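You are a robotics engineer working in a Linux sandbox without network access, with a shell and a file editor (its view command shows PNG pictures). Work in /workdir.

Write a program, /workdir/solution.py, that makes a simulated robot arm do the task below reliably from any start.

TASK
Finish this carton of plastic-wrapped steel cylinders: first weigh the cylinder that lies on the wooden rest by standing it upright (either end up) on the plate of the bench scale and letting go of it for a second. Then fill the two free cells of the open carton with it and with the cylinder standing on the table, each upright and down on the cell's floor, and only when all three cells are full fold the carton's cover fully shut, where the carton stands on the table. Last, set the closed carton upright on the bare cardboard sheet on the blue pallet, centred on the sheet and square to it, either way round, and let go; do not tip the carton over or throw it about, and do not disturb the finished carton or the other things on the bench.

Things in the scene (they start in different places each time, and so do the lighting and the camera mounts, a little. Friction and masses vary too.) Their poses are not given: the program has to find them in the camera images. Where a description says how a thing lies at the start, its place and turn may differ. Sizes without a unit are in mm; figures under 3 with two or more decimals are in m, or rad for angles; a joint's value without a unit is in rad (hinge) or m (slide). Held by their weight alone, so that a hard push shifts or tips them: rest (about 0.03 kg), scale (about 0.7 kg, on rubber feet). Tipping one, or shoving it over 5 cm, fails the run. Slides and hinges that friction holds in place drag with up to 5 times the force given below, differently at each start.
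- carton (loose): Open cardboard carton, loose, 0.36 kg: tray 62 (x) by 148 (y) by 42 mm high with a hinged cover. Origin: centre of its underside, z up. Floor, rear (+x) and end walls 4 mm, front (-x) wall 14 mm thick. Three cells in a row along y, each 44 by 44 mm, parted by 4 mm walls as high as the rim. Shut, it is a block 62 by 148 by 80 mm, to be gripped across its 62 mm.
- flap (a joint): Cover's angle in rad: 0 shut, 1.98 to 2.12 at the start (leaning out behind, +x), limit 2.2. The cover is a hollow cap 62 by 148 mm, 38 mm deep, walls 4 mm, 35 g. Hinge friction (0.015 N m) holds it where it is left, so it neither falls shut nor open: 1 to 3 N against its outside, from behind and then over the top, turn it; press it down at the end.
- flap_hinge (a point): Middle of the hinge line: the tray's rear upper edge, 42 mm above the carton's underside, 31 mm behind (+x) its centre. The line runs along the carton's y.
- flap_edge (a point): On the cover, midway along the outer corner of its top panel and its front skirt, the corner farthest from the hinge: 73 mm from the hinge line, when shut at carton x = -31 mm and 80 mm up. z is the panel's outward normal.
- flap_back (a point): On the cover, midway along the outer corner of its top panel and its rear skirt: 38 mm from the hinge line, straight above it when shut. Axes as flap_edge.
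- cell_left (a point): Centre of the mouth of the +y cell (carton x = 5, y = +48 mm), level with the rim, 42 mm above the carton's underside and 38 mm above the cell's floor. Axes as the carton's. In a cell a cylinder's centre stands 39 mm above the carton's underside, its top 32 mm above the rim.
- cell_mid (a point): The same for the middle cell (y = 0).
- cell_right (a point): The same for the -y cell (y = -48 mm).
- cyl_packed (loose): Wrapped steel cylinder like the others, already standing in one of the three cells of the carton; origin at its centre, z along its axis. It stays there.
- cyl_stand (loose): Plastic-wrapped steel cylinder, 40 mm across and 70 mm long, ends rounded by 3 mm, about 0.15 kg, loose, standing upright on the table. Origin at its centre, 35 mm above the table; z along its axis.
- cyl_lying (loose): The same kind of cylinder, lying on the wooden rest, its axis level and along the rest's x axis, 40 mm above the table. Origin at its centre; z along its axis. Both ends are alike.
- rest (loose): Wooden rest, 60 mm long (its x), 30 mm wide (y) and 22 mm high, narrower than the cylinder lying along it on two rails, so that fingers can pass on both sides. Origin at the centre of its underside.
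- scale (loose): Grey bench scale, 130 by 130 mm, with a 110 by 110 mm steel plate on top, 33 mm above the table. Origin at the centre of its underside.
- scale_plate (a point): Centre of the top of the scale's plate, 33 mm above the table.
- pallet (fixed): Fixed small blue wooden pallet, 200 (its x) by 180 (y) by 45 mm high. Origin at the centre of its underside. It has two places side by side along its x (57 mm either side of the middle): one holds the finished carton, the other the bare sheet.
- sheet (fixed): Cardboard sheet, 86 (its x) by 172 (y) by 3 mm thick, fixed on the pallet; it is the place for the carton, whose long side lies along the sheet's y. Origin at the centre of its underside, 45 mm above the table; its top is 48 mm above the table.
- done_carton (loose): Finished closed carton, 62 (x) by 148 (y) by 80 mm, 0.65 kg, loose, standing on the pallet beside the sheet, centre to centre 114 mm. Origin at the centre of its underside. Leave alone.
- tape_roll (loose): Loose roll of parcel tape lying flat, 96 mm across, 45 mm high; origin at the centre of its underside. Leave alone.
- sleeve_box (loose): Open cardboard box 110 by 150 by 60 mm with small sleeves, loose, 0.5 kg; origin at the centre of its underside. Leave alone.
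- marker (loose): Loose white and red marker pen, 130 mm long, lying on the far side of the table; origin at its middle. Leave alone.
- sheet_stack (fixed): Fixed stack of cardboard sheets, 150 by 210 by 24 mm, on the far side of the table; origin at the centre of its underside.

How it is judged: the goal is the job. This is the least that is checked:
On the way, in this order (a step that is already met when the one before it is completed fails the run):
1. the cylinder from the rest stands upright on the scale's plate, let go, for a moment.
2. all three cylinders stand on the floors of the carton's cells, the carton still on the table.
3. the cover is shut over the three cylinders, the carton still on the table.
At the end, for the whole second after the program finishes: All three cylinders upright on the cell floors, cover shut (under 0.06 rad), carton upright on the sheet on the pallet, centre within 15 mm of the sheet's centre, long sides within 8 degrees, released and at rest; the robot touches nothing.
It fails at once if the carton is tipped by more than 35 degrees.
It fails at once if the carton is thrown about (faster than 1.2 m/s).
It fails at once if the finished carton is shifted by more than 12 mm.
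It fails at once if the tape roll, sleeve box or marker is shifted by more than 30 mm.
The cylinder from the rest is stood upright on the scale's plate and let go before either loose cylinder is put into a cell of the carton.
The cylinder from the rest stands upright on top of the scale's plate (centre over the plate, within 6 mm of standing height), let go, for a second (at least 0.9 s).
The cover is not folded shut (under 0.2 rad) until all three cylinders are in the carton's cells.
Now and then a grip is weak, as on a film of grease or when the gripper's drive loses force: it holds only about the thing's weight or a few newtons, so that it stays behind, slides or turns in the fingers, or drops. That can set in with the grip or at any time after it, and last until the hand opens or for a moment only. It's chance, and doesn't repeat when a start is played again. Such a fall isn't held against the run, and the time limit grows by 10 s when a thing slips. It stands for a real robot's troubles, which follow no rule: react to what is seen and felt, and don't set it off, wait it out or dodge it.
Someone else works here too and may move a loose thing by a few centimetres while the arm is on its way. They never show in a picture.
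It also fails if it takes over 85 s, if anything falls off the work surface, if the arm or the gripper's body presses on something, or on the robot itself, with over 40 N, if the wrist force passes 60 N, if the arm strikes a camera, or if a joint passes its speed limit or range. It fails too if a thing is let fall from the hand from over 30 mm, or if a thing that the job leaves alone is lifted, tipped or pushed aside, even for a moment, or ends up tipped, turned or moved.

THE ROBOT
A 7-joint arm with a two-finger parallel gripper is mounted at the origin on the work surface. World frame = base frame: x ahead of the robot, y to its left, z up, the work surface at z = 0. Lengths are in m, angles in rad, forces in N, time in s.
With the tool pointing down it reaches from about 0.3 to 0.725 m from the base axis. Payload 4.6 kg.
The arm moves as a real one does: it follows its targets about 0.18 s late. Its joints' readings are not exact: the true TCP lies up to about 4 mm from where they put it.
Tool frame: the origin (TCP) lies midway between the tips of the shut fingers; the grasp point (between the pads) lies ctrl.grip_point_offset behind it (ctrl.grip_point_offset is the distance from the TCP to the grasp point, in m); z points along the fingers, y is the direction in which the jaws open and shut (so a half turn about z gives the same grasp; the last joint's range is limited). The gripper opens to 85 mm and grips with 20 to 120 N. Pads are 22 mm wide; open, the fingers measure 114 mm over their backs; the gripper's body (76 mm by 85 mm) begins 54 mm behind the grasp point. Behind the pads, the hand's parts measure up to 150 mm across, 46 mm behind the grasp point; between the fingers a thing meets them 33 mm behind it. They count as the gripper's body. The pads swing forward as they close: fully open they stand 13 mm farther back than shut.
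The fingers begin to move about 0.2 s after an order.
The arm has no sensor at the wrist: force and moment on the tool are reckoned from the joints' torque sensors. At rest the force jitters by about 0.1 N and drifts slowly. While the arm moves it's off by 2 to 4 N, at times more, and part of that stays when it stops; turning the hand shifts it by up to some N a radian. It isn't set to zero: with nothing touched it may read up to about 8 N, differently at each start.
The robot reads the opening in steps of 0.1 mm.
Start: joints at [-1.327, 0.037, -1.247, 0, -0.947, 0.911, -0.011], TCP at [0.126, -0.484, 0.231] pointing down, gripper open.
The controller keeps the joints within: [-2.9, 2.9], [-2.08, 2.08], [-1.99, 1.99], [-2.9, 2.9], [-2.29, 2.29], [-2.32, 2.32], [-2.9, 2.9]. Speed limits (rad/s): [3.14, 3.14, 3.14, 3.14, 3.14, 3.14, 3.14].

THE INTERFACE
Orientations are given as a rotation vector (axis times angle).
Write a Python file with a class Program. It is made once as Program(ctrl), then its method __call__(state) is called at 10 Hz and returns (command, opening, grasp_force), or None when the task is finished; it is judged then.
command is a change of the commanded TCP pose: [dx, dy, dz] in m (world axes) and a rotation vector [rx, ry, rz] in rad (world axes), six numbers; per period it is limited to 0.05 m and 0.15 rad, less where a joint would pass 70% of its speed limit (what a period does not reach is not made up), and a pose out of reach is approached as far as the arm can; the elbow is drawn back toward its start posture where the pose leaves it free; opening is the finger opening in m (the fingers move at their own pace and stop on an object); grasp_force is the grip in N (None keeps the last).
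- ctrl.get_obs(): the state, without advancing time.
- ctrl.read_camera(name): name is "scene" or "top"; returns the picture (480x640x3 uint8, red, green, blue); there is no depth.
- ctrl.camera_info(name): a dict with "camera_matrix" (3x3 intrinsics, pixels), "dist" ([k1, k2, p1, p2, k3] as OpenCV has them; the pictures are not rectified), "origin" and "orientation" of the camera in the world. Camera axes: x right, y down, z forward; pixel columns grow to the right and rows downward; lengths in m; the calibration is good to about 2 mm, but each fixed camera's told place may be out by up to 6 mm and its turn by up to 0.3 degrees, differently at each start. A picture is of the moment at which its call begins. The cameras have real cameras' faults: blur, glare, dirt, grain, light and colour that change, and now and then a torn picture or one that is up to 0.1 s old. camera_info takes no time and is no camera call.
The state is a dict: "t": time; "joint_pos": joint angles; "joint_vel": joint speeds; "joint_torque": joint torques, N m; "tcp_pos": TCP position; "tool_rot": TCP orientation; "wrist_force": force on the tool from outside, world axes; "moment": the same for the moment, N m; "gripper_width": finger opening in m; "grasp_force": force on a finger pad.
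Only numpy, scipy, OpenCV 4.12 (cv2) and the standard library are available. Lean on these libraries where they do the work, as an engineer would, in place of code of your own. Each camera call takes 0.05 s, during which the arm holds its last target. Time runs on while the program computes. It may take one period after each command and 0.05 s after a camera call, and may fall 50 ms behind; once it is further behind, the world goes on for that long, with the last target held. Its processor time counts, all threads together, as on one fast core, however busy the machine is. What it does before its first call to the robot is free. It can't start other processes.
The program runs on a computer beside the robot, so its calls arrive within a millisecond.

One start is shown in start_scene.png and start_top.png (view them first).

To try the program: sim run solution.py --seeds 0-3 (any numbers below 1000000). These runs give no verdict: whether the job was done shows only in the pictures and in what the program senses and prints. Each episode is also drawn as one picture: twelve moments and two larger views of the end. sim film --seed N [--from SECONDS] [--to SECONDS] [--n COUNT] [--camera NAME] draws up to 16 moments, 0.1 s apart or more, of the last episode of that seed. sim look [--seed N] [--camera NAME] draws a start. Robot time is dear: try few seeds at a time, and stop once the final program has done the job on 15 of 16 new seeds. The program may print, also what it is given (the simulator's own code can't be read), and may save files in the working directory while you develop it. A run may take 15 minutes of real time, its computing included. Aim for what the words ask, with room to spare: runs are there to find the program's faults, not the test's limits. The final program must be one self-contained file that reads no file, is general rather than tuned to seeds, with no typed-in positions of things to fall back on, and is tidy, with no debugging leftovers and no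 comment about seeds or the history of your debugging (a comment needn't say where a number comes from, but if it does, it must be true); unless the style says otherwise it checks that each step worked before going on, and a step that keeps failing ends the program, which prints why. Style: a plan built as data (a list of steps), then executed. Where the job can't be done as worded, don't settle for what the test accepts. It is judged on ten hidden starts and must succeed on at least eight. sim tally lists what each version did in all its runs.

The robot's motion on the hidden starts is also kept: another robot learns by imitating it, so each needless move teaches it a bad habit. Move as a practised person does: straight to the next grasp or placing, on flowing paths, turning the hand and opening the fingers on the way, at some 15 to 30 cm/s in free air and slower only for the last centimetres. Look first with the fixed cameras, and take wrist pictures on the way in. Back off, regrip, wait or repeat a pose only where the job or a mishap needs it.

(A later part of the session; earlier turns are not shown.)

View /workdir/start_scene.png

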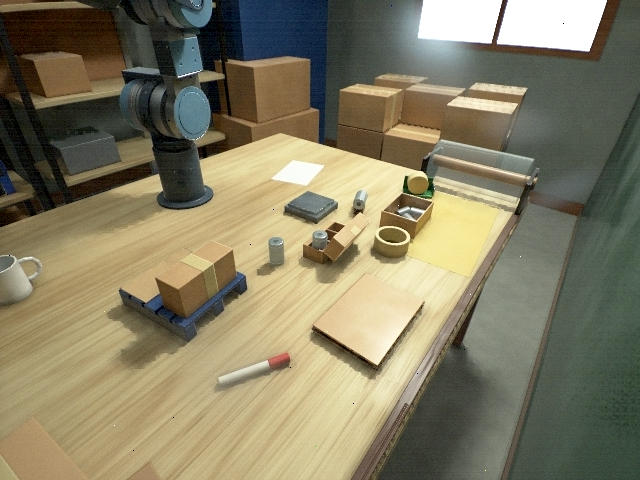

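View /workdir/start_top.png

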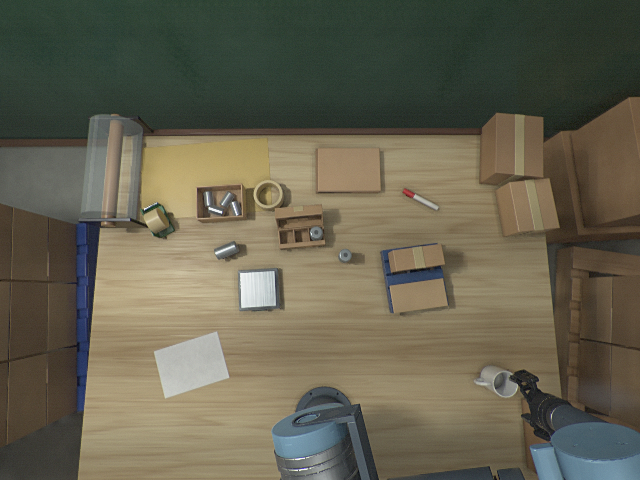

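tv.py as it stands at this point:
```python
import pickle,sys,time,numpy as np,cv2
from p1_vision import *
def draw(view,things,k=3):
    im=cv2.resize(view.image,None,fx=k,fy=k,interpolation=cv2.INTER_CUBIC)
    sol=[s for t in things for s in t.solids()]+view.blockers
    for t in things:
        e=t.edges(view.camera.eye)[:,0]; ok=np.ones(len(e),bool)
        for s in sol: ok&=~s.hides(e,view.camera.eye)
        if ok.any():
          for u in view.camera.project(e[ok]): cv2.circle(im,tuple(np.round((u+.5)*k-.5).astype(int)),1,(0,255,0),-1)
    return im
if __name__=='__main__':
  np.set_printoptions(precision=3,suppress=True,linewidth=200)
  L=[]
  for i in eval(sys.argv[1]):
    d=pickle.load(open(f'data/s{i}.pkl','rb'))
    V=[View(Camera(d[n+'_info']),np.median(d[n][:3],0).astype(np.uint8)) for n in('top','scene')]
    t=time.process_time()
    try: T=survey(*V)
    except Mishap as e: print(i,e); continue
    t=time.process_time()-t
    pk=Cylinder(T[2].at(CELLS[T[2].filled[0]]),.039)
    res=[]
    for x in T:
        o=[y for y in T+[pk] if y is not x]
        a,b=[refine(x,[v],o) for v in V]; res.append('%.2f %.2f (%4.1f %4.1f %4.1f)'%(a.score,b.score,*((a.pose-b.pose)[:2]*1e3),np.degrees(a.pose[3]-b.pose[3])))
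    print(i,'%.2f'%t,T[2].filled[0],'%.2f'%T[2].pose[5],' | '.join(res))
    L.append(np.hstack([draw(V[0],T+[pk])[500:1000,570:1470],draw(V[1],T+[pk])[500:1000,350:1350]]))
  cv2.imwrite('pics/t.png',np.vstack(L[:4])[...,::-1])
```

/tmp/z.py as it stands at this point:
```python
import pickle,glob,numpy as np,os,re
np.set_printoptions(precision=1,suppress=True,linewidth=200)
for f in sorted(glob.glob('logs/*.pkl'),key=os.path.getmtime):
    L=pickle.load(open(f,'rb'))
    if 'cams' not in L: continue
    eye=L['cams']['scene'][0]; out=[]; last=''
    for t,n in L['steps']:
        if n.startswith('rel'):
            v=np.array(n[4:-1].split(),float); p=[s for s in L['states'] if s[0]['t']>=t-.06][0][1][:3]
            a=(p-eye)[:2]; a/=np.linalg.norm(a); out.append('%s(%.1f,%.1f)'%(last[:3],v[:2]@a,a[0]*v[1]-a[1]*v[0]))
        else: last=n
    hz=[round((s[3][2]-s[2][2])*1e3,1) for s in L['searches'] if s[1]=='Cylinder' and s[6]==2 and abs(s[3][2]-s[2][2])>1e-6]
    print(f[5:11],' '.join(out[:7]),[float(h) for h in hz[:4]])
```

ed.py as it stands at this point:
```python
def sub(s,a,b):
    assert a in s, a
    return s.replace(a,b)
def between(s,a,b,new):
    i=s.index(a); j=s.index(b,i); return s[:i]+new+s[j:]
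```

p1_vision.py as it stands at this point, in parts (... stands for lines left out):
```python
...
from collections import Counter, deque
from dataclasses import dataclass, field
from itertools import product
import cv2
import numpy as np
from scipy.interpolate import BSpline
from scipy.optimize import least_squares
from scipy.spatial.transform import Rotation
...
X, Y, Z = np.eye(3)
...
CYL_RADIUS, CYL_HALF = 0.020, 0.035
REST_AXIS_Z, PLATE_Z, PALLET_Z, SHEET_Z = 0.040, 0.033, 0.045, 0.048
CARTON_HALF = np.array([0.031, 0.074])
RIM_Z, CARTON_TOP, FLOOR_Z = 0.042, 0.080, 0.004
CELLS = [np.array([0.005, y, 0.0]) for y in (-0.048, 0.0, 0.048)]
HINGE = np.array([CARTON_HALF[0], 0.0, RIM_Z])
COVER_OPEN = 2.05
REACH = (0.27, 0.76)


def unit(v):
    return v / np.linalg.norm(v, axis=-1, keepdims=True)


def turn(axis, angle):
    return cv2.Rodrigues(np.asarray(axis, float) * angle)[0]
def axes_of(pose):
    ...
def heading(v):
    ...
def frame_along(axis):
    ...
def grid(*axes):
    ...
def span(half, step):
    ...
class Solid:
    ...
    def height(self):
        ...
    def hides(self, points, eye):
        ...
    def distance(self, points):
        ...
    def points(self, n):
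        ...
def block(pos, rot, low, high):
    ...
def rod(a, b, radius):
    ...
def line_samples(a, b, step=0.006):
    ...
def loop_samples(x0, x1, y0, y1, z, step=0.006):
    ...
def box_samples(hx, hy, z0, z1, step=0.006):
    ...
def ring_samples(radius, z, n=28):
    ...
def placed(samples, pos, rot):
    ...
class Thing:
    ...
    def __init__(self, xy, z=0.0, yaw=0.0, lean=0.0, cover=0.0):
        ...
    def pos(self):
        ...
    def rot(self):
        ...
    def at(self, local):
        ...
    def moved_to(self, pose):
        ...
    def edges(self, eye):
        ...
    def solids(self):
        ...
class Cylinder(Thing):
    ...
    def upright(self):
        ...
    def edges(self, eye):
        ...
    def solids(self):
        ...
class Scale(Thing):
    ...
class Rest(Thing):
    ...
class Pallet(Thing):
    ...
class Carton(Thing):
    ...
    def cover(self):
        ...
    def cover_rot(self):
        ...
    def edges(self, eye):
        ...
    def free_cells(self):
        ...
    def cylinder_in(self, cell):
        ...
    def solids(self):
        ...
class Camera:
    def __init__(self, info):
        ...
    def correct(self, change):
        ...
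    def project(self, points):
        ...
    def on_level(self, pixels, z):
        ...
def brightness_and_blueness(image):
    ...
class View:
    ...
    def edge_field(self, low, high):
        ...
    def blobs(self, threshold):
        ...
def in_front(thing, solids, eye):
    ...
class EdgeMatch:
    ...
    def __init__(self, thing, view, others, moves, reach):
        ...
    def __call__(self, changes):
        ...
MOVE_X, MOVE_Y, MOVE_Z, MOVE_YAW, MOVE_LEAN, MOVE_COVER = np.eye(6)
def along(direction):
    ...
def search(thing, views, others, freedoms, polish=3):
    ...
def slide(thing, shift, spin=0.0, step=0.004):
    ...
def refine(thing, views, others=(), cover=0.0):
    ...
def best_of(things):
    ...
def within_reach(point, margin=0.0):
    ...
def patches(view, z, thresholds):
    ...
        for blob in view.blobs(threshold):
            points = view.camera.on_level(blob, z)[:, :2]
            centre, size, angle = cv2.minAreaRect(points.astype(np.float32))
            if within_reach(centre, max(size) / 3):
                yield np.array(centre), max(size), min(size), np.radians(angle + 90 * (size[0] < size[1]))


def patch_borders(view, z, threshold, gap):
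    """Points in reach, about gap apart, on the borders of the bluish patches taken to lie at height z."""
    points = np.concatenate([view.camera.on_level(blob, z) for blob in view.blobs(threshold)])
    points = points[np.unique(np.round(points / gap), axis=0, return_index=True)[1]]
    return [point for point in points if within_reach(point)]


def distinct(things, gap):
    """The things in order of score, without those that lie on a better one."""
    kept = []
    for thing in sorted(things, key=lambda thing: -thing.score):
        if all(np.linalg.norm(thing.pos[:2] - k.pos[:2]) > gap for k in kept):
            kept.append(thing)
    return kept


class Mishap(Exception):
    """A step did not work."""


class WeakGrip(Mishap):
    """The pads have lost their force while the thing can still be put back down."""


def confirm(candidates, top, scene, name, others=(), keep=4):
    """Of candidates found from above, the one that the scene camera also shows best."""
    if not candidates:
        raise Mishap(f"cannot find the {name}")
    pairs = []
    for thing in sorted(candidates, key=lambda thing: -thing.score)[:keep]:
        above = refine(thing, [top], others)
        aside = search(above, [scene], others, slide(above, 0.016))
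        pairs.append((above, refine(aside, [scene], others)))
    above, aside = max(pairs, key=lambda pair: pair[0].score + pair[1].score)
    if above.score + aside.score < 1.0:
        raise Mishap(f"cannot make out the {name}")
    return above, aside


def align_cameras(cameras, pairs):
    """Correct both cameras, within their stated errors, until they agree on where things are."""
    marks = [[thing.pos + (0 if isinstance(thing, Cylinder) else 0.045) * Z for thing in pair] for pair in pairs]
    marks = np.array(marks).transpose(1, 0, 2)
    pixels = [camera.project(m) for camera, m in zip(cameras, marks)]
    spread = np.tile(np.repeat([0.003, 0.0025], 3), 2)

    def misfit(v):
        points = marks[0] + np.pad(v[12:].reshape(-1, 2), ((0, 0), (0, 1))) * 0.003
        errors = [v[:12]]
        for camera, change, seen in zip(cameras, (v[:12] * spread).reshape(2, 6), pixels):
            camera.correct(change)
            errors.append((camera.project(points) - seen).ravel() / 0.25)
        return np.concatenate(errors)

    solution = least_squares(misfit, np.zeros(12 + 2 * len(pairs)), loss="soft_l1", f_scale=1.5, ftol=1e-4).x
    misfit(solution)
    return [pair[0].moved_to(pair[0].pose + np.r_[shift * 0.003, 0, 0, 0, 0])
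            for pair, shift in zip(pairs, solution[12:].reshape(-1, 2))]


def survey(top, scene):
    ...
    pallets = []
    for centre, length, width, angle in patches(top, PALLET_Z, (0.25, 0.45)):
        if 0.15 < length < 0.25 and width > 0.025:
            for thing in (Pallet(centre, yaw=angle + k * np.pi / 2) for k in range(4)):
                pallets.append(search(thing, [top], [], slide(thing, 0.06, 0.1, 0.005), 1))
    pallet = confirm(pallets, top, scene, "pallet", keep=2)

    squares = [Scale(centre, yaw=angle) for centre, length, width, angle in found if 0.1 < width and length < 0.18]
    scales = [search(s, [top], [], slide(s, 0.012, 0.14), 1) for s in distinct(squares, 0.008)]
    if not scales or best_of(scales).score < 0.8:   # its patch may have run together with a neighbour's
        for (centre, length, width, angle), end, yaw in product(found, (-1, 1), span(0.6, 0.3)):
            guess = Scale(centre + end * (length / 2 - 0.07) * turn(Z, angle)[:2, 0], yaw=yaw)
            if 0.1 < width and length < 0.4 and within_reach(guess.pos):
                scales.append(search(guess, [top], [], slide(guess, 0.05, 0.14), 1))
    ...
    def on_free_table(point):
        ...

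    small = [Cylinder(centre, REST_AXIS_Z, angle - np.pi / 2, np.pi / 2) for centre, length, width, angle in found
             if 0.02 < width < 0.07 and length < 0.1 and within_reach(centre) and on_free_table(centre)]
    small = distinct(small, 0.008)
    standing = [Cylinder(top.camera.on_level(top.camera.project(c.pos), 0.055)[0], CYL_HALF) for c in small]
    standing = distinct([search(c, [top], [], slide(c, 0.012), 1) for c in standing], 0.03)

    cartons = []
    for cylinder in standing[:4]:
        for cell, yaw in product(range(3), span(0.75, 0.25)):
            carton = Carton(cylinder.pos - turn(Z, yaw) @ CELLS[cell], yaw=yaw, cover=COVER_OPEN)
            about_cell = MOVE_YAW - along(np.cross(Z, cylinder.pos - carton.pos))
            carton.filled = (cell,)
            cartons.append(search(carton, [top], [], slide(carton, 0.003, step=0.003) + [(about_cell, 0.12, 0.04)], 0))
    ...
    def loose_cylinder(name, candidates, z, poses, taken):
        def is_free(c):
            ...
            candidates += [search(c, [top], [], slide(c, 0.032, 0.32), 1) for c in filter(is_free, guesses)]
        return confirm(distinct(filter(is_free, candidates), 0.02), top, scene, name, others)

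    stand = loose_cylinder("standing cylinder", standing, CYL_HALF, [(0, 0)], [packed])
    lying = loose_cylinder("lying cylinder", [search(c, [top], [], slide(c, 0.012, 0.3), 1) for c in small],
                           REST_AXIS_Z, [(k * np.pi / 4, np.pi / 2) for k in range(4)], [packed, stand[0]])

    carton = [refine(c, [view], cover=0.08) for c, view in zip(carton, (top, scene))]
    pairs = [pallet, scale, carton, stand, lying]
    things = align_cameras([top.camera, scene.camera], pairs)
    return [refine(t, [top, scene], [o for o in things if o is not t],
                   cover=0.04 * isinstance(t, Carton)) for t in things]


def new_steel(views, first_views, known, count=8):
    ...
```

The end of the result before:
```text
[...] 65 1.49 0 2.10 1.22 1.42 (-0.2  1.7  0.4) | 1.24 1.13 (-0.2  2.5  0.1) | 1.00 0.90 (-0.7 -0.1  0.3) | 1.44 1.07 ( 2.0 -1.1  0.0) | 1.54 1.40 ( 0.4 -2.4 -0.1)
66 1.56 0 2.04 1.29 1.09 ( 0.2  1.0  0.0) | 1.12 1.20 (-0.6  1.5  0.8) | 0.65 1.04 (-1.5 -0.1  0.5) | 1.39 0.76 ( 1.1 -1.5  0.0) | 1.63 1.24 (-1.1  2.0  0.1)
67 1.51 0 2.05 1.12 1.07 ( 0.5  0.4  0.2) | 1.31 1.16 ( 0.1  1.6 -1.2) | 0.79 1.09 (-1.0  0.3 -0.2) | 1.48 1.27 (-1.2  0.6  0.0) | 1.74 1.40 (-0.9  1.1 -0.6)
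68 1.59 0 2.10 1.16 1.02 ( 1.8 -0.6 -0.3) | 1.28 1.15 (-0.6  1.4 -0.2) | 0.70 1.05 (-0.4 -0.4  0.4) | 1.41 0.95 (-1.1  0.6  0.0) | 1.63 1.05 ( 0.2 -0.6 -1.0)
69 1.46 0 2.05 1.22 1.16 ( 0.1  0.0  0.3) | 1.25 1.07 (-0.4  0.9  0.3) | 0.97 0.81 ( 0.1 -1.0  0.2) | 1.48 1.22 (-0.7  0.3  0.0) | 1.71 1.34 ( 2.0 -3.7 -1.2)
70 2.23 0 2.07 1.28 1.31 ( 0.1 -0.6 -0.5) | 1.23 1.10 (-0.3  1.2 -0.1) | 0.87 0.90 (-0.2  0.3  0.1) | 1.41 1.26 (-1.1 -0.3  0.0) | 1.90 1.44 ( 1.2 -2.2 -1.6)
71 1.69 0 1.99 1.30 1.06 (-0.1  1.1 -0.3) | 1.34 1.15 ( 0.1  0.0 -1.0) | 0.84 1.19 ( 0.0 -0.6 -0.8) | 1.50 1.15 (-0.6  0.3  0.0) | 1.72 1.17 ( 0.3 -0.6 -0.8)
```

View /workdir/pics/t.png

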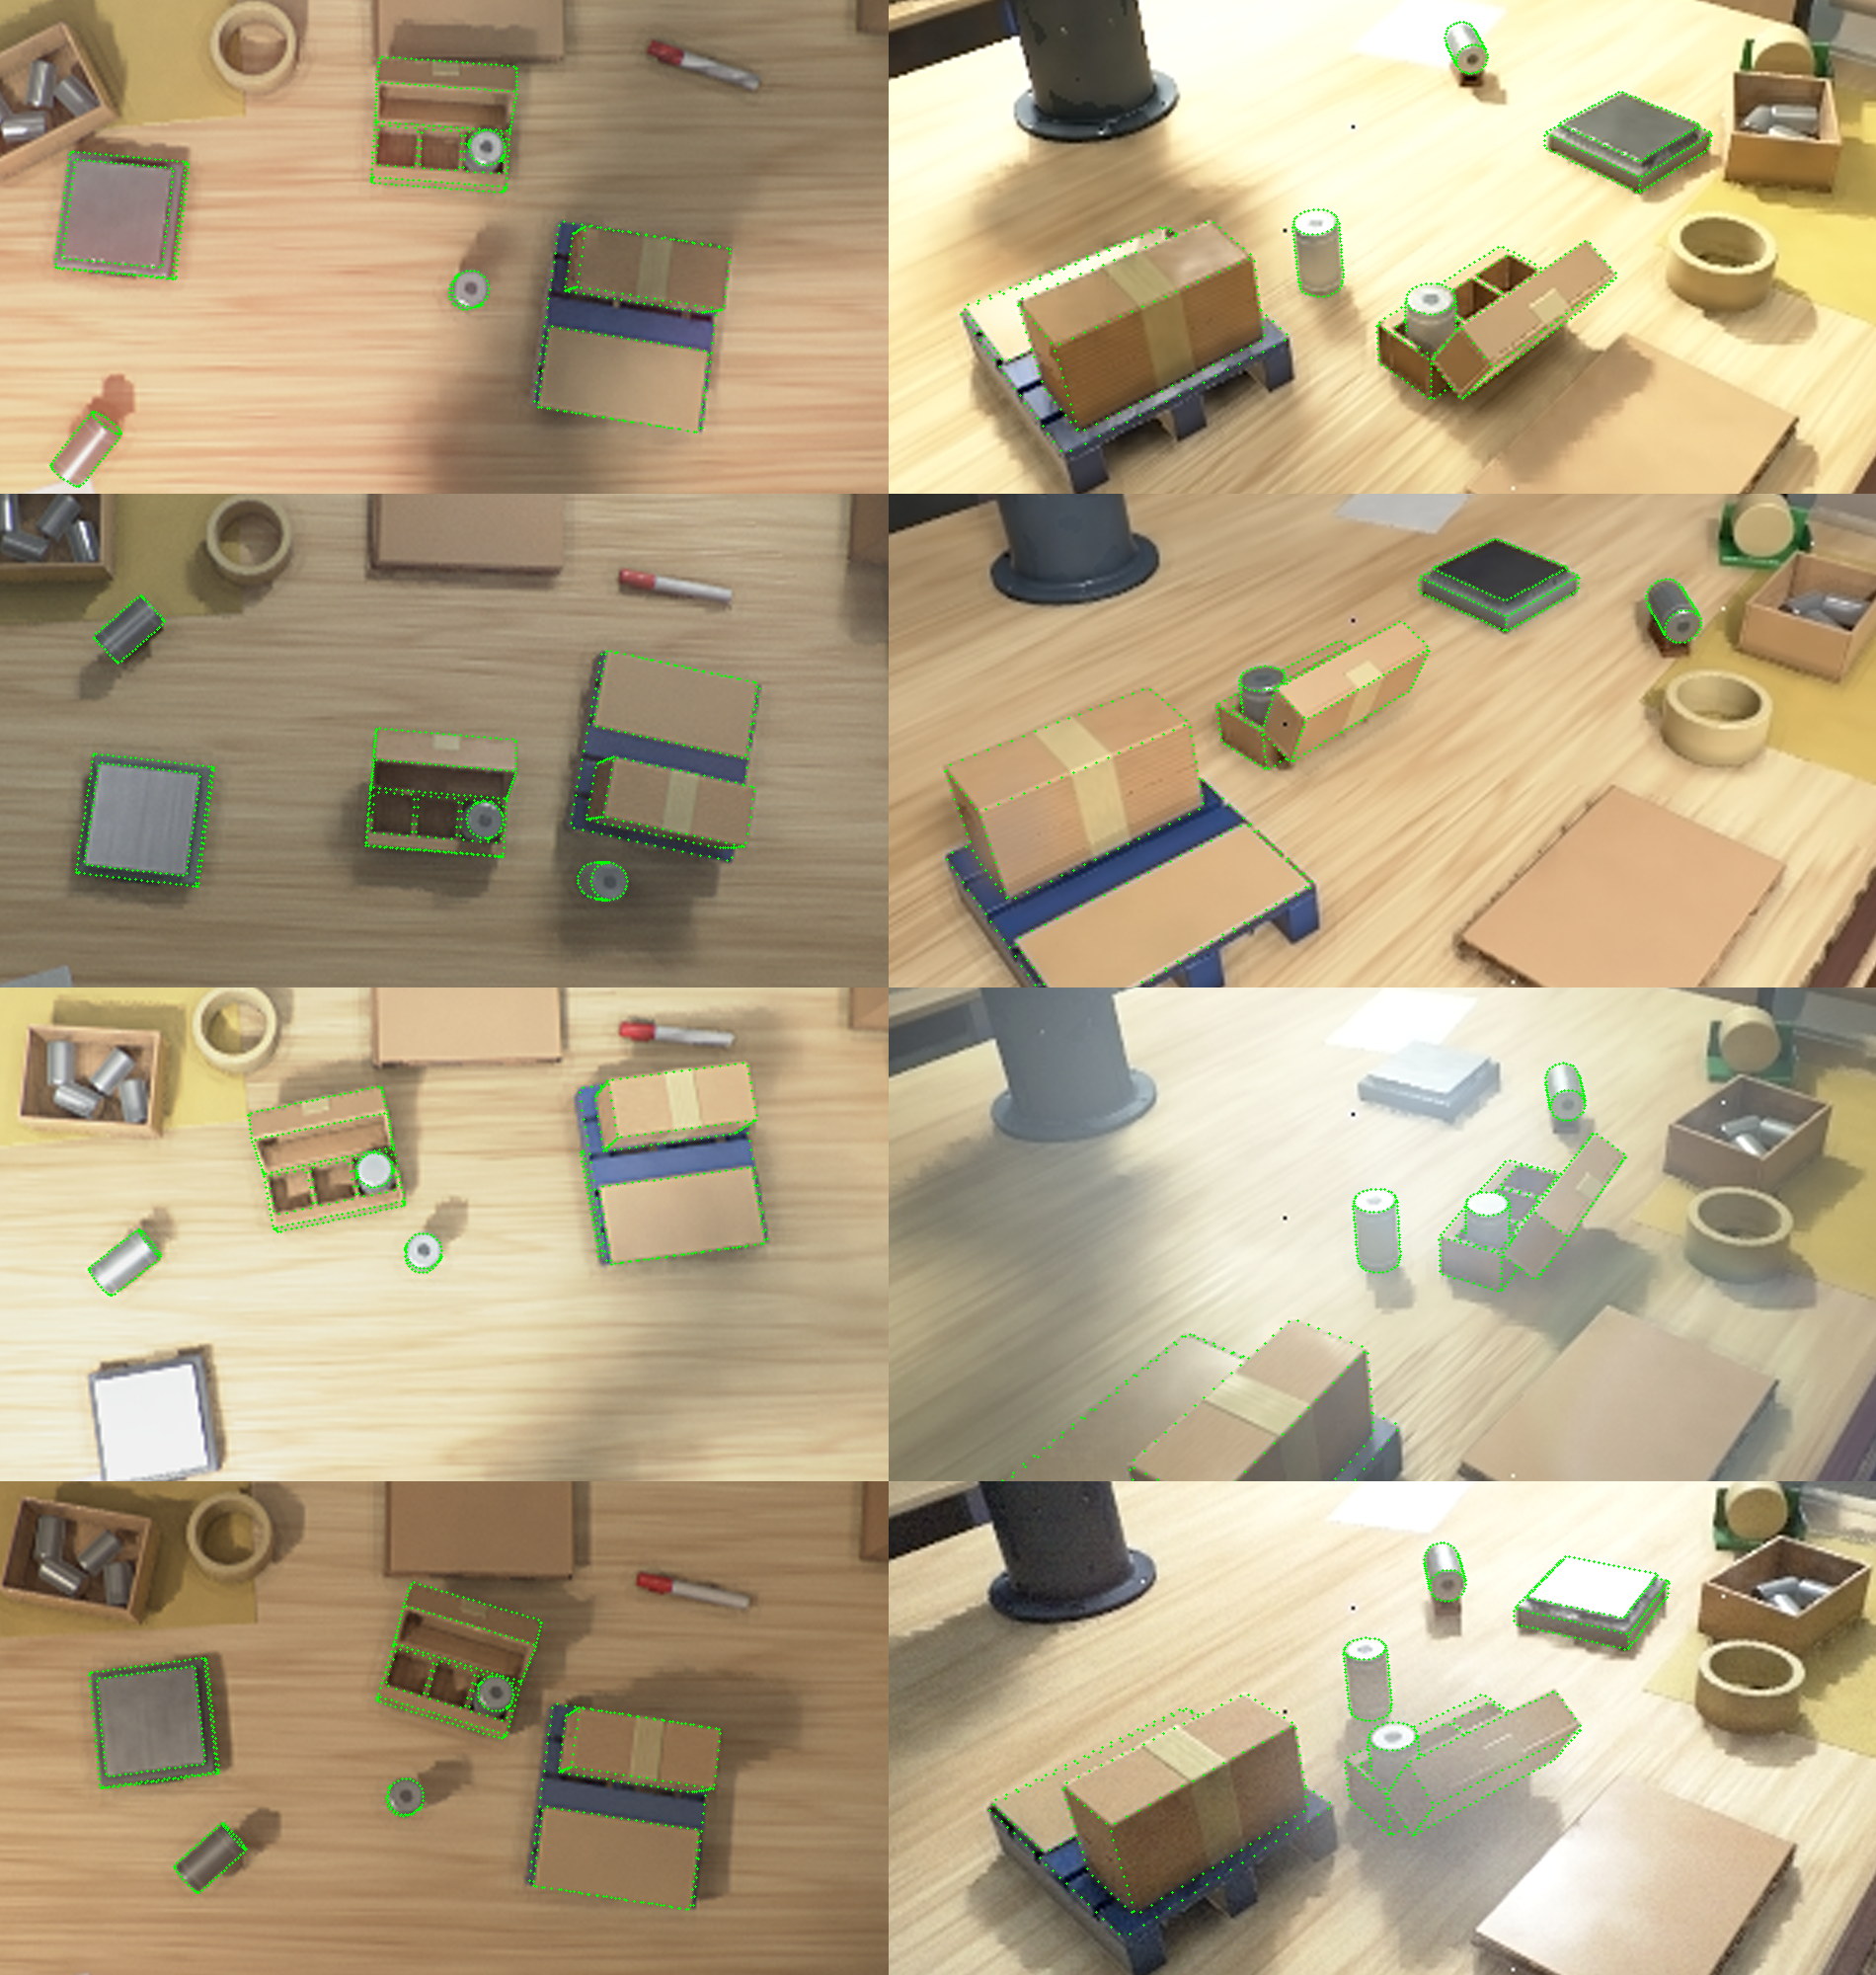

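```bash
cd /workdir && cat > /tmp/z.py <<'E'
import sys; sys.path.insert(0,'/workdir')
from tv import *
np.set_printoptions(precision=3,suppress=True,linewidth=200)
R=[]
for i in (56,39,35,37):
    d=pickle.load(open(f'data/s{i}.pkl','rb'))
    V=[View(Camera(d[n+'_info']),np.median(d[n][:3],0).astype(np.uint8)) for n in('top','scene')]
    T=survey(*V); print(i,[t.pose[:4] for t in T])
    if i==56:
        for p in patches(V[0],.04,(.07,.14,.25)): print(p[0],np.round(p[1:],3))
    im=draw(V[0],T,2)
    for b in V[0].blobs(.14): im[2*b[:,1],2*b[:,0]]=(255,0,0)
    R.append(im[280:880,140:1140])
cv2.imwrite('pics/t.png',np.vstack([np.hstack(R[:2]),np.hstack(R[2:])])[...,::-1])
E
OMP_NUM_THREADS=1 python /tmp/z.py
```

View /workdir/pics/t.png

```text
56 [array([ 0.591, -0.309,  0.   ,  3.246]), array([ 0.557, -0.287,  0.   ,  0.121]), array([0.577, 0.069, 0.   , 0.177]), array([ 0.501, -0.028,  0.035,  0.   ]), array([0.5  , 0.302, 0.04 , 0.647])]
[ 0.139 -0.695] [0.045 0.03  1.542]
[ 0.153 -0.502] [0.128 0.083 1.101]
[ 0.174 -0.683] [0.069 0.011 1.653]
[0.232 0.344] [0.403 0.208 2.3  ]
[0.475 0.073] [0.121 0.03  1.613]
[ 0.486 -0.154] [0.059 0.016 1.541]
[ 0.503 -0.029] [0.043 0.043 3.112]
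[0.501 0.303] [0.074 0.04  2.182]
[0.585 0.51 ] [0.062 0.025 2.165]
[0.594 0.023] [0.044 0.04  3.113]
[ 0.593 -0.308] [0.207 0.196 0.102]
[0.348 0.764] [0.76  0.136 3.061]
[0.714 0.336] [0.119 0.11  1.538]
[0.782 0.072] [0.098 0.082 3.117]
[ 0.152 -0.503] [0.122 0.079 1.101]
[0.358 0.25 ] [0.16  0.085 0.945]
[ 0.503 -0.029] [0.036 0.036 3.112]
[0.501 0.303] [0.068 0.033 2.197]
[0.588 0.507] [0.051 0.02  2.074]
[0.594 0.023] [0.044 0.04  3.113]
[0.346 0.747] [0.607 0.084 0.061]
[ 0.594 -0.308] [0.202 0.192 0.107]
[0.709 0.335] [0.121 0.088 1.477]
[ 0.151 -0.505] [0.111 0.071 1.099]
[ 0.504 -0.029] [0.026 0.023 3.11 ]
[0.335 0.75 ] [0.586 0.077 0.061]
[0.594 0.023] [0.037 0.033 3.113]
[ 0.596 -0.308] [0.197 0.189 0.111]
[0.709 0.336] [0.116 0.082 1.48 ]
39 [array([ 0.552, -0.269,  0.   ,  3.148]), array([0.383, 0.332, 0.   , 1.572]), array([0.451, 0.15 , 0.   , 0.036]), array([ 0.394, -0.198,  0.035,  0.   ]), array([0.552, 0.366, 0.04 , 0.729])]
35 [array([ 0.512, -0.233,  0.   ,  6.472]), array([0.518, 0.154, 0.   , 3.004]), array([ 0.434, -0.029,  0.   ,  0.106]), array([ 0.353, -0.229,  0.035,  0.   ]), array([0.643, 0.259, 0.04 , 0.126])]
37 [array([ 0.541, -0.374,  0.   ,  2.949]), array([0.342, 0.319, 0.   , 1.483]), array([0.444, 0.129, 0.   , 0.381]), array([ 0.451, -0.187,  0.035,  0.   ]), array([0.601, 0.188, 0.04 , 0.458])]
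```

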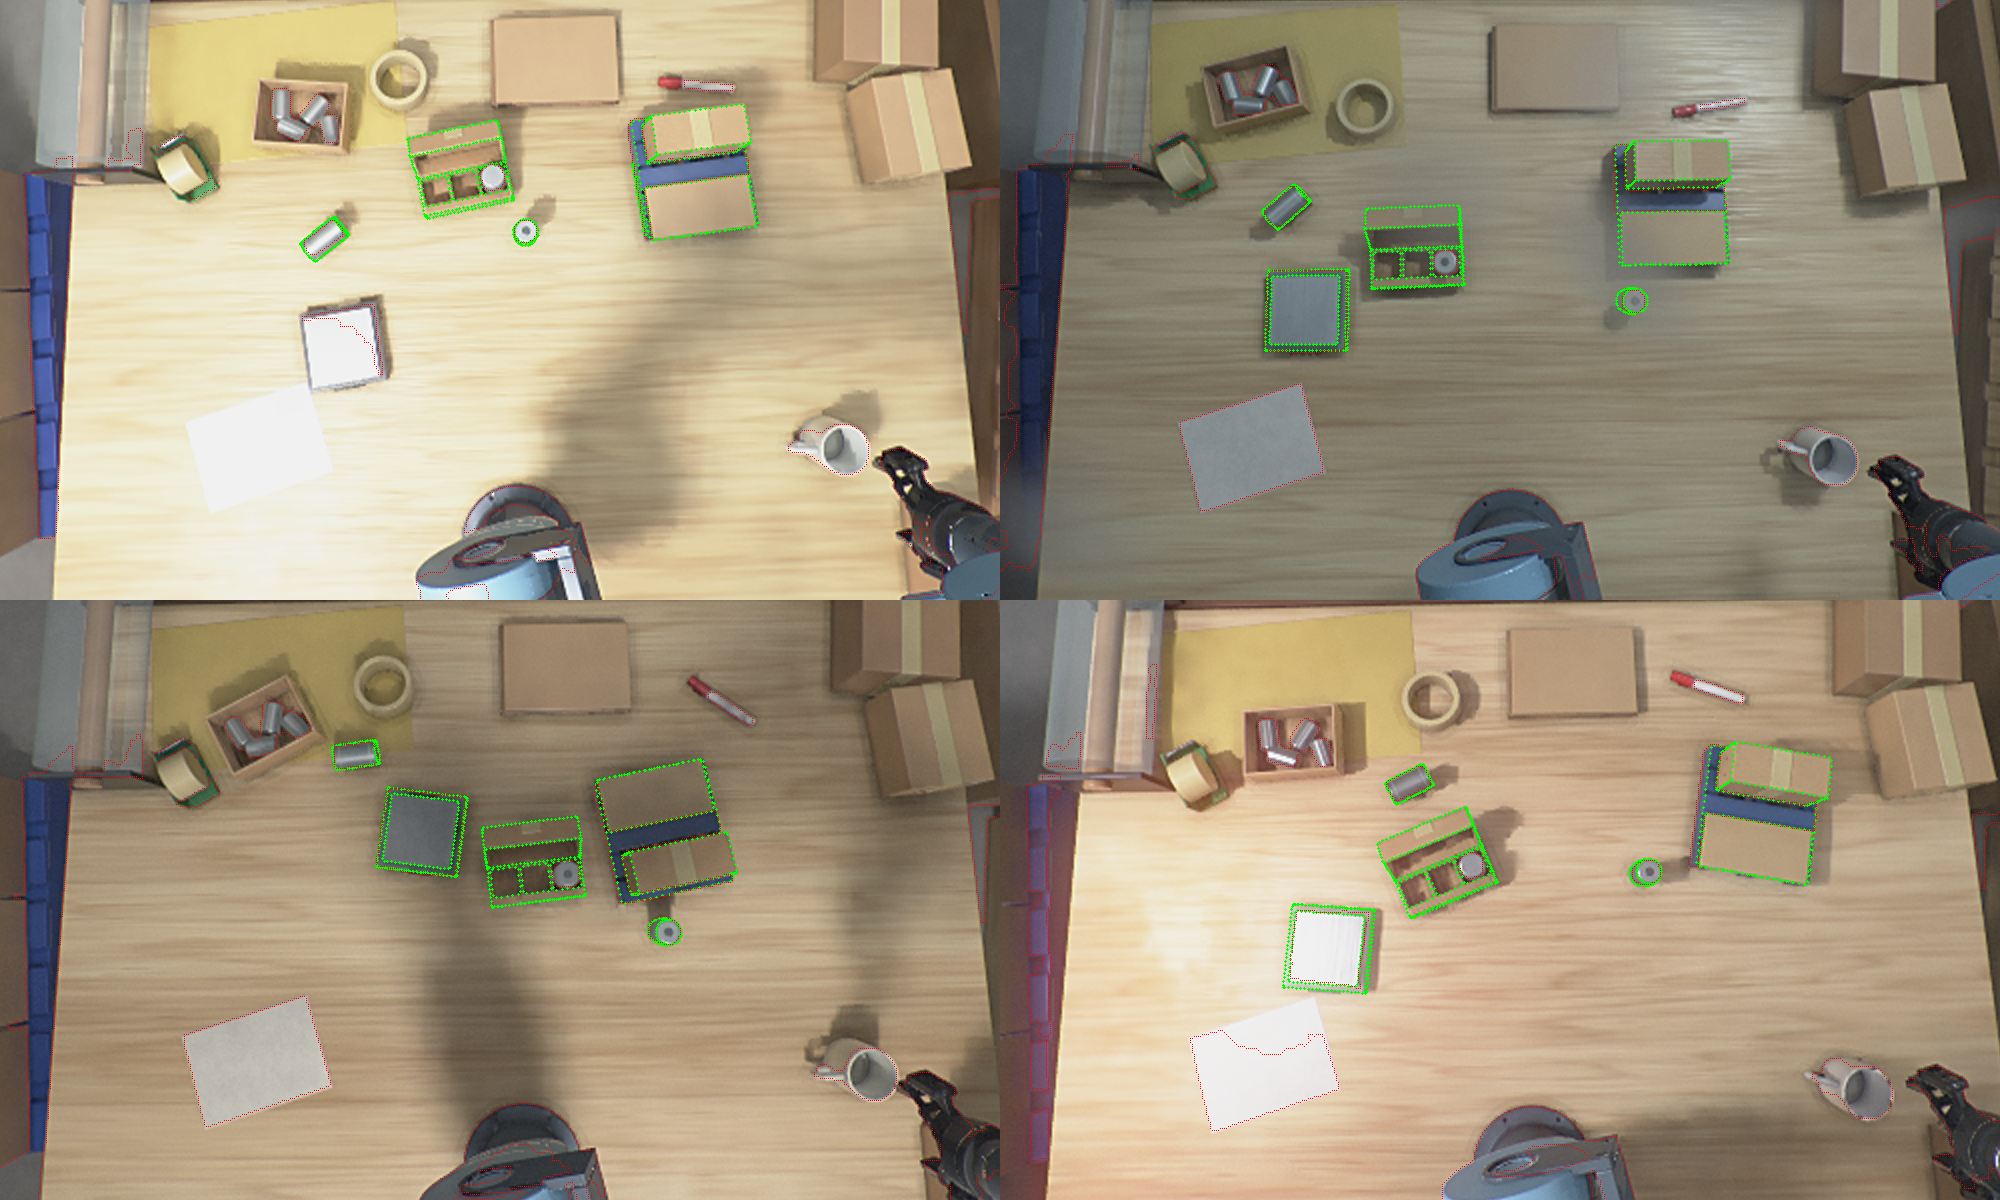

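```bash
cd /workdir && OMP_NUM_THREADS=1 python - <<'E'
from tv import *
R={}
for i in list(range(72))+[103]:
    d=pickle.load(open(f'data/s{i}.pkl','rb'))
    V=[View(Camera(d[n+'_info']),np.median(d[n][:3],0).astype(np.uint8)) for n in('top','scene')]
    R[i]=np.array([t.pose for t in survey(*V)])
pickle.dump(R,open('ref.pkl','wb'))
E
python - <<'E'
from ed import *
s=open('p1_vision.py').read()
s=between(s,"def patch_borders","def distinct","")
s=between(s,"def confirm(candidates","def align_cameras",'''def sweep(thing, view, yaws, is_free):
    """The best fits of a thing in each 10 cm square of the free table, for each of some yaws."""
    spin = np.ptp(yaws) / (2 * len(yaws) - 2) if len(yaws) > 1 else 0.0
    squares = [xy for xy in grid(np.arange(0.15, REACH[1], 0.1), span(REACH[1], 0.1)) if within_reach(xy, 0.04)]
    guesses = [thing.moved_to([*xy, thing.pose[2], yaw, *thing.pose[4:]]) for xy, yaw in product(squares, yaws)]
    fits = [search(guess, [view], [], slide(guess, 0.052, spin), 1) for guess in guesses]
    return list(filter(is_free, fits))


def confirm(candidates, top, scene, name, others=(), keep=4, more=None):
    """Of candidates found from above, the one that the scene camera also shows best.

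    Returns its fit in each of the two pictures. If none is convincing, more() is asked for others.
    """
    def strength(pair):
        return pair[0].score + pair[1].score

    def fits(things):
        for thing in things:
            above = refine(thing, [top], others)
            aside = search(above, [scene], others, slide(above, 0.016))
            yield above, refine(aside, [scene], others)

    pairs = list(fits(sorted(candidates, key=lambda thing: -thing.score)[:keep]))
    if more and max(map(strength, pairs), default=0) < CONVINCING:
        pairs += fits(distinct(more(), 0.012)[:10])
    if max(map(strength, pairs), default=0) < 1.0:
        raise Mishap(f"cannot make out the {name}")
    return max(pairs, key=strength)


''')
s=sub(s,"REACH = (0.27, 0.76)\n","REACH = (0.27, 0.76)\nCONVINCING = 1.7           # the two cameras' edge scores, added, for a thing that shows well\n")
s=between(s,"    squares = [Scale(centre","    cartons = []",'''    placed_solids = pallet[0].solids()

    def is_free(thing):
        place = np.array([[*thing.pos[:2], 0.02]])
        room = 0.05 if isinstance(thing, Scale) else 0.014
        return within_reach(thing.pos) and all(solid.distance(place)[0] > room for solid in placed_solids)

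    squares = [Scale(centre, yaw=angle) for centre, length, width, angle in found if 0.1 < width and length < 0.18]
    scales = [search(s, [top], [], slide(s, 0.012, 0.14), 1) for s in distinct(filter(is_free, squares), 0.008)]
    scale = confirm(scales, top, scene, "scale", keep=2,
                    more=lambda: sweep(Scale((0, 0)), top, span(0.63, 0.315), is_free))
    placed_solids += scale[0].solids()

    small = [Cylinder(centre, REST_AXIS_Z, angle - np.pi / 2, np.pi / 2)
             for centre, length, width, angle in found if 0.02 < width < 0.07 and length < 0.1]
    small = distinct(filter(is_free, small), 0.008)
    standing = [Cylinder(top.camera.on_level(top.camera.project(c.pos), 0.055)[0], CYL_HALF) for c in small]
    standing = distinct([search(c, [top], [], slide(c, 0.012), 1) for c in standing], 0.03)

''')
s=between(s,"    cartons = []","    carton = [refine(c, [view]",'''    def cartons_around(cylinders):
        for cylinder, cell, yaw in product(cylinders, range(len(CELLS)), span(0.75, 0.25)):
            carton = Carton(cylinder.pos - turn(Z, yaw) @ CELLS[cell], yaw=yaw, cover=COVER_OPEN)
            about_cell = MOVE_YAW - along(np.cross(Z, cylinder.pos - carton.pos))
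            carton.filled = (cell,)
            yield search(carton, [top], [], slide(carton, 0.003, step=0.003) + [(about_cell, 0.12, 0.04)], 0)

    def any_standing():
        return sweep(Cylinder((0, 0), CYL_HALF), top, [0.0], is_free)

    carton = confirm(cartons_around(standing[:4]), top, scene, "carton", convincing=1.2,
                     more=lambda: cartons_around(distinct(any_standing(), 0.03)[:5]))
    others = [pallet[0], scale[0], carton[0]]
    placed_solids += carton[0].solids()

    stand = confirm(filter(is_free, standing), top, scene, "standing cylinder", others, more=any_standing)
    placed_solids += stand[0].solids()

    lying = [search(c, [top], [], slide(c, 0.012, 0.3), 1) for c in filter(is_free, small)]
    lying = confirm(distinct(lying, 0.02), top, scene, "lying cylinder", others, more=lambda: sweep(
        Cylinder((0, 0), REST_AXIS_Z, lean=np.pi / 2), top, np.arange(6) * np.pi / 6, is_free))

''')
s=sub(s,"keep=4, more=None):","keep=4, convincing=1.7, more=None):")
s=sub(s,"< CONVINCING:","< convincing:")
s=sub(s,"CONVINCING = 1.7           # the two cameras' edge scores, added, for a thing that shows well\n","")
s=s.replace("placed_solids","taken")
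open('p1_vision.py','w').write(s)
E
cat > cmp.py <<'E'
import sys,p1_vision
from tv import *
from multiprocessing import Pool
R=pickle.load(open('ref.pkl','rb'))
if sys.argv[1]=='force':
    c=p1_vision.confirm
    p1_vision.confirm=lambda cand,*a,**k: c([] if k.get('more') else cand,*a,**k)
def f(i):
    d=pickle.load(open(f'data/s{i}.pkl','rb'))
    V=[View(Camera(d[n+'_info']),np.median(d[n][:3],0).astype(np.uint8)) for n in('top','scene')]
    t=time.process_time()
    try: T=survey(*V)
    except Mishap as e: return i,str(e)
    e=np.linalg.norm(np.array([t.pose for t in T])[:,:2]-R[i][:,:2],axis=1)*1e3
    t=time.process_time()-t
    if e.max()>2 or (t>3 and sys.argv[1]!='force') or i==0: return i,round(t,1),e.round(1),[round(float(t.score),2) for t in T]
with Pool() as p:
    for r in p.map(f,R):
        if r: print(r)
E
nproc; OMP_NUM_THREADS=1 python cmp.py n; echo force; OMP_NUM_THREADS=1 python cmp.py force
```

```text
4
(0, 2.2, array([0., 0., 0., 0., 0.]), [1.08, 1.07, 0.76, 1.45, 1.31])
(42, 3.2, array([0., 0., 0., 0., 0.]), [1.28, 1.23, 0.9, 1.33, 1.81])
(46, 21.9, array([0.1, 0.1, 0.2, 0.1, 0.2]), [1.38, 1.14, 0.93, 1.38, 1.55])
(51, 4.4, array([0., 0., 0., 0., 0.]), [1.08, 1.07, 0.62, 1.23, 1.47])
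(56, 19.4, array([  0.9, 608.4,   1.1,   0.9,   0.9]), [1.04, 0.95, 0.74, 1.16, 1.28])
(103, 12.9, array([  0.7,   1.7,   1.2,   1.2, 370.8]), [1.18, 0.96, 0.92, 1.24, 0.4])
force
(0, 27.7, array([0.1, 0.2, 0.2, 0.1, 0.2]), [1.08, 1.07, 0.76, 1.45, 1.31])
(26, 25.0, array([2.5, 9.6, 2. , 2.3, 2.3]), [1.21, 1.23, 0.91, 1.27, 1.65])
(56, 27.3, array([  0.9, 608.3,   1.1,   1. ,   0.8]), [1.04, 0.95, 0.74, 1.16, 1.28])
(69, 27.4, array([  1.8,   2.2,   1.4, 280.7, 263.6]), [1.2, 1.15, 1.0, 0.55, 0.54])
(103, 25.6, array([  0.7,   1.6,   1.2,   1. , 370.9]), [1.18, 0.96, 0.92, 1.25, 0.4])
```

```bash
cd /workdir && python - <<'E'
from ed import *
s=open('p1_vision.py').read()
s=between(s,"def sweep(","def confirm(",'''def sweep(thing, view, yaws, is_free):
    """Fits of a thing all along the bluish patches' borders, for when its own patch is broken or merged."""
    size = thing.solids()[0].half.max()
    borders = np.concatenate([blob for threshold in (0.07, 0.14) for blob in view.blobs(threshold)])
    places = np.unique(np.round(view.camera.on_level(borders, REST_AXIS_Z)[:, :2] / (1.3 * size)), axis=0)
    guesses = [thing.moved_to([*1.3 * size * place, thing.pose[2], yaw, *thing.pose[4:]])
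               for place, yaw in product(places, yaws)]
    spin = (yaws[1] - yaws[0]) / 3 if len(yaws) > 1 else 0.0
    fits = [search(guess, [view], [], slide(guess, 0.85 * size, spin, 0.005 if size > 0.05 else 0.004), 1)
            for guess in filter(is_free, guesses)]
    return list(filter(is_free, fits))


''')
s=sub(s,"size = thing.solids()[0].half.max()","gap = 1.3 * thing.solids()[0].half.max()")
s=sub(s,"[:, :2] / (1.3 * size)), axis=0)","[:, :2] / gap), axis=0) * gap")
s=sub(s,"""[*1.3 * size * place, thing.pose[2], yaw, *thing.pose[4:]])
               for place, yaw""","""[*place, thing.pose[2], yaw, *thing.pose[4:]]) for place, yaw""")
s=sub(s,"""slide(guess, 0.85 * size, spin, 0.005 if size > 0.05 else 0.004), 1)
            for guess""","""slide(guess, 0.65 * gap, spin), 1) for guess""")
s=sub(s,"top, np.arange(6) * np.pi / 6, is_free","top, np.arange(5) * np.pi / 5, is_free")
open('p1_vision.py','w').write(s)
E
OMP_NUM_THREADS=1 python cmp.py n; echo force; OMP_NUM_THREADS=1 python cmp.py force
```

```text
(0, 2.4, array([0., 0., 0., 0., 0.]), [1.08, 1.07, 0.76, 1.45, 1.31])
(46, 6.0, array([0.1, 0.1, 0.2, 0.1, 0.2]), [1.38, 1.14, 0.93, 1.38, 1.55])
(51, 4.8, array([0., 0., 0., 0., 0.]), [1.08, 1.07, 0.62, 1.23, 1.47])
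(56, 8.3, array([  1. , 608.3,   1.3,   0.7,   0.9]), [1.04, 0.95, 0.74, 1.16, 1.28])
(103, 3.4, array([0. , 0. , 0. , 0. , 0.1]), [1.19, 1.03, 0.94, 1.26, 0.92])
force
(0, 10.5, array([0. , 0.1, 0.2, 0.3, 0.2]), [1.08, 1.07, 0.76, 1.45, 1.31])
(6, 8.4, array([1.3, 8.6, 1.7, 1.3, 1.4]), [1.07, 0.96, 0.81, 1.38, 1.31])
(11, 10.7, array([0.2, 3.2, 0.2, 0.3, 0.2]), [1.14, 0.93, 0.87, 1.23, 1.34])
(17, 8.9, array([ 1. , 13. ,  0.9,  1.5,  1. ]), [1.16, 0.61, 0.95, 1.34, 1.43])
(26, 12.5, array([2.6, 9.6, 2. , 2.5, 2.3]), [1.21, 1.23, 0.94, 1.27, 1.65])
(30, 11.8, array([1.2, 5. , 1.2, 1.4, 1.6]), [1.3, 0.93, 1.11, 1.41, 1.39])
(42, 10.3, array([1.6, 9.9, 1.9, 1.1, 2.3]), [1.28, 0.83, 0.89, 1.33, 1.69])
(56, 11.0, array([1.000e+00, 6.083e+02, 1.200e+00, 6.000e-01, 7.000e-01]), [1.05, 0.95, 0.74, 1.16, 1.28])
(62, 8.1, array([ 1.9, 30.3,  2.5,  2.8,  2.5]), [1.37, 0.5, 0.87, 1.26, 1.34])
(66, 9.3, array([ 1.8, 11.8,  2.8,  1.7,  1.1]), [1.23, 0.91, 0.87, 1.21, 1.43])
(69, 7.9, array([ 0.7, 12.9,  0.8,  0.6,  0.5]), [1.2, 0.71, 1.04, 1.42, 1.33])
(70, 7.8, array([1.8, 7.2, 1.9, 2.1, 2.5]), [1.3, 0.86, 1.05, 1.42, 1.67])
```

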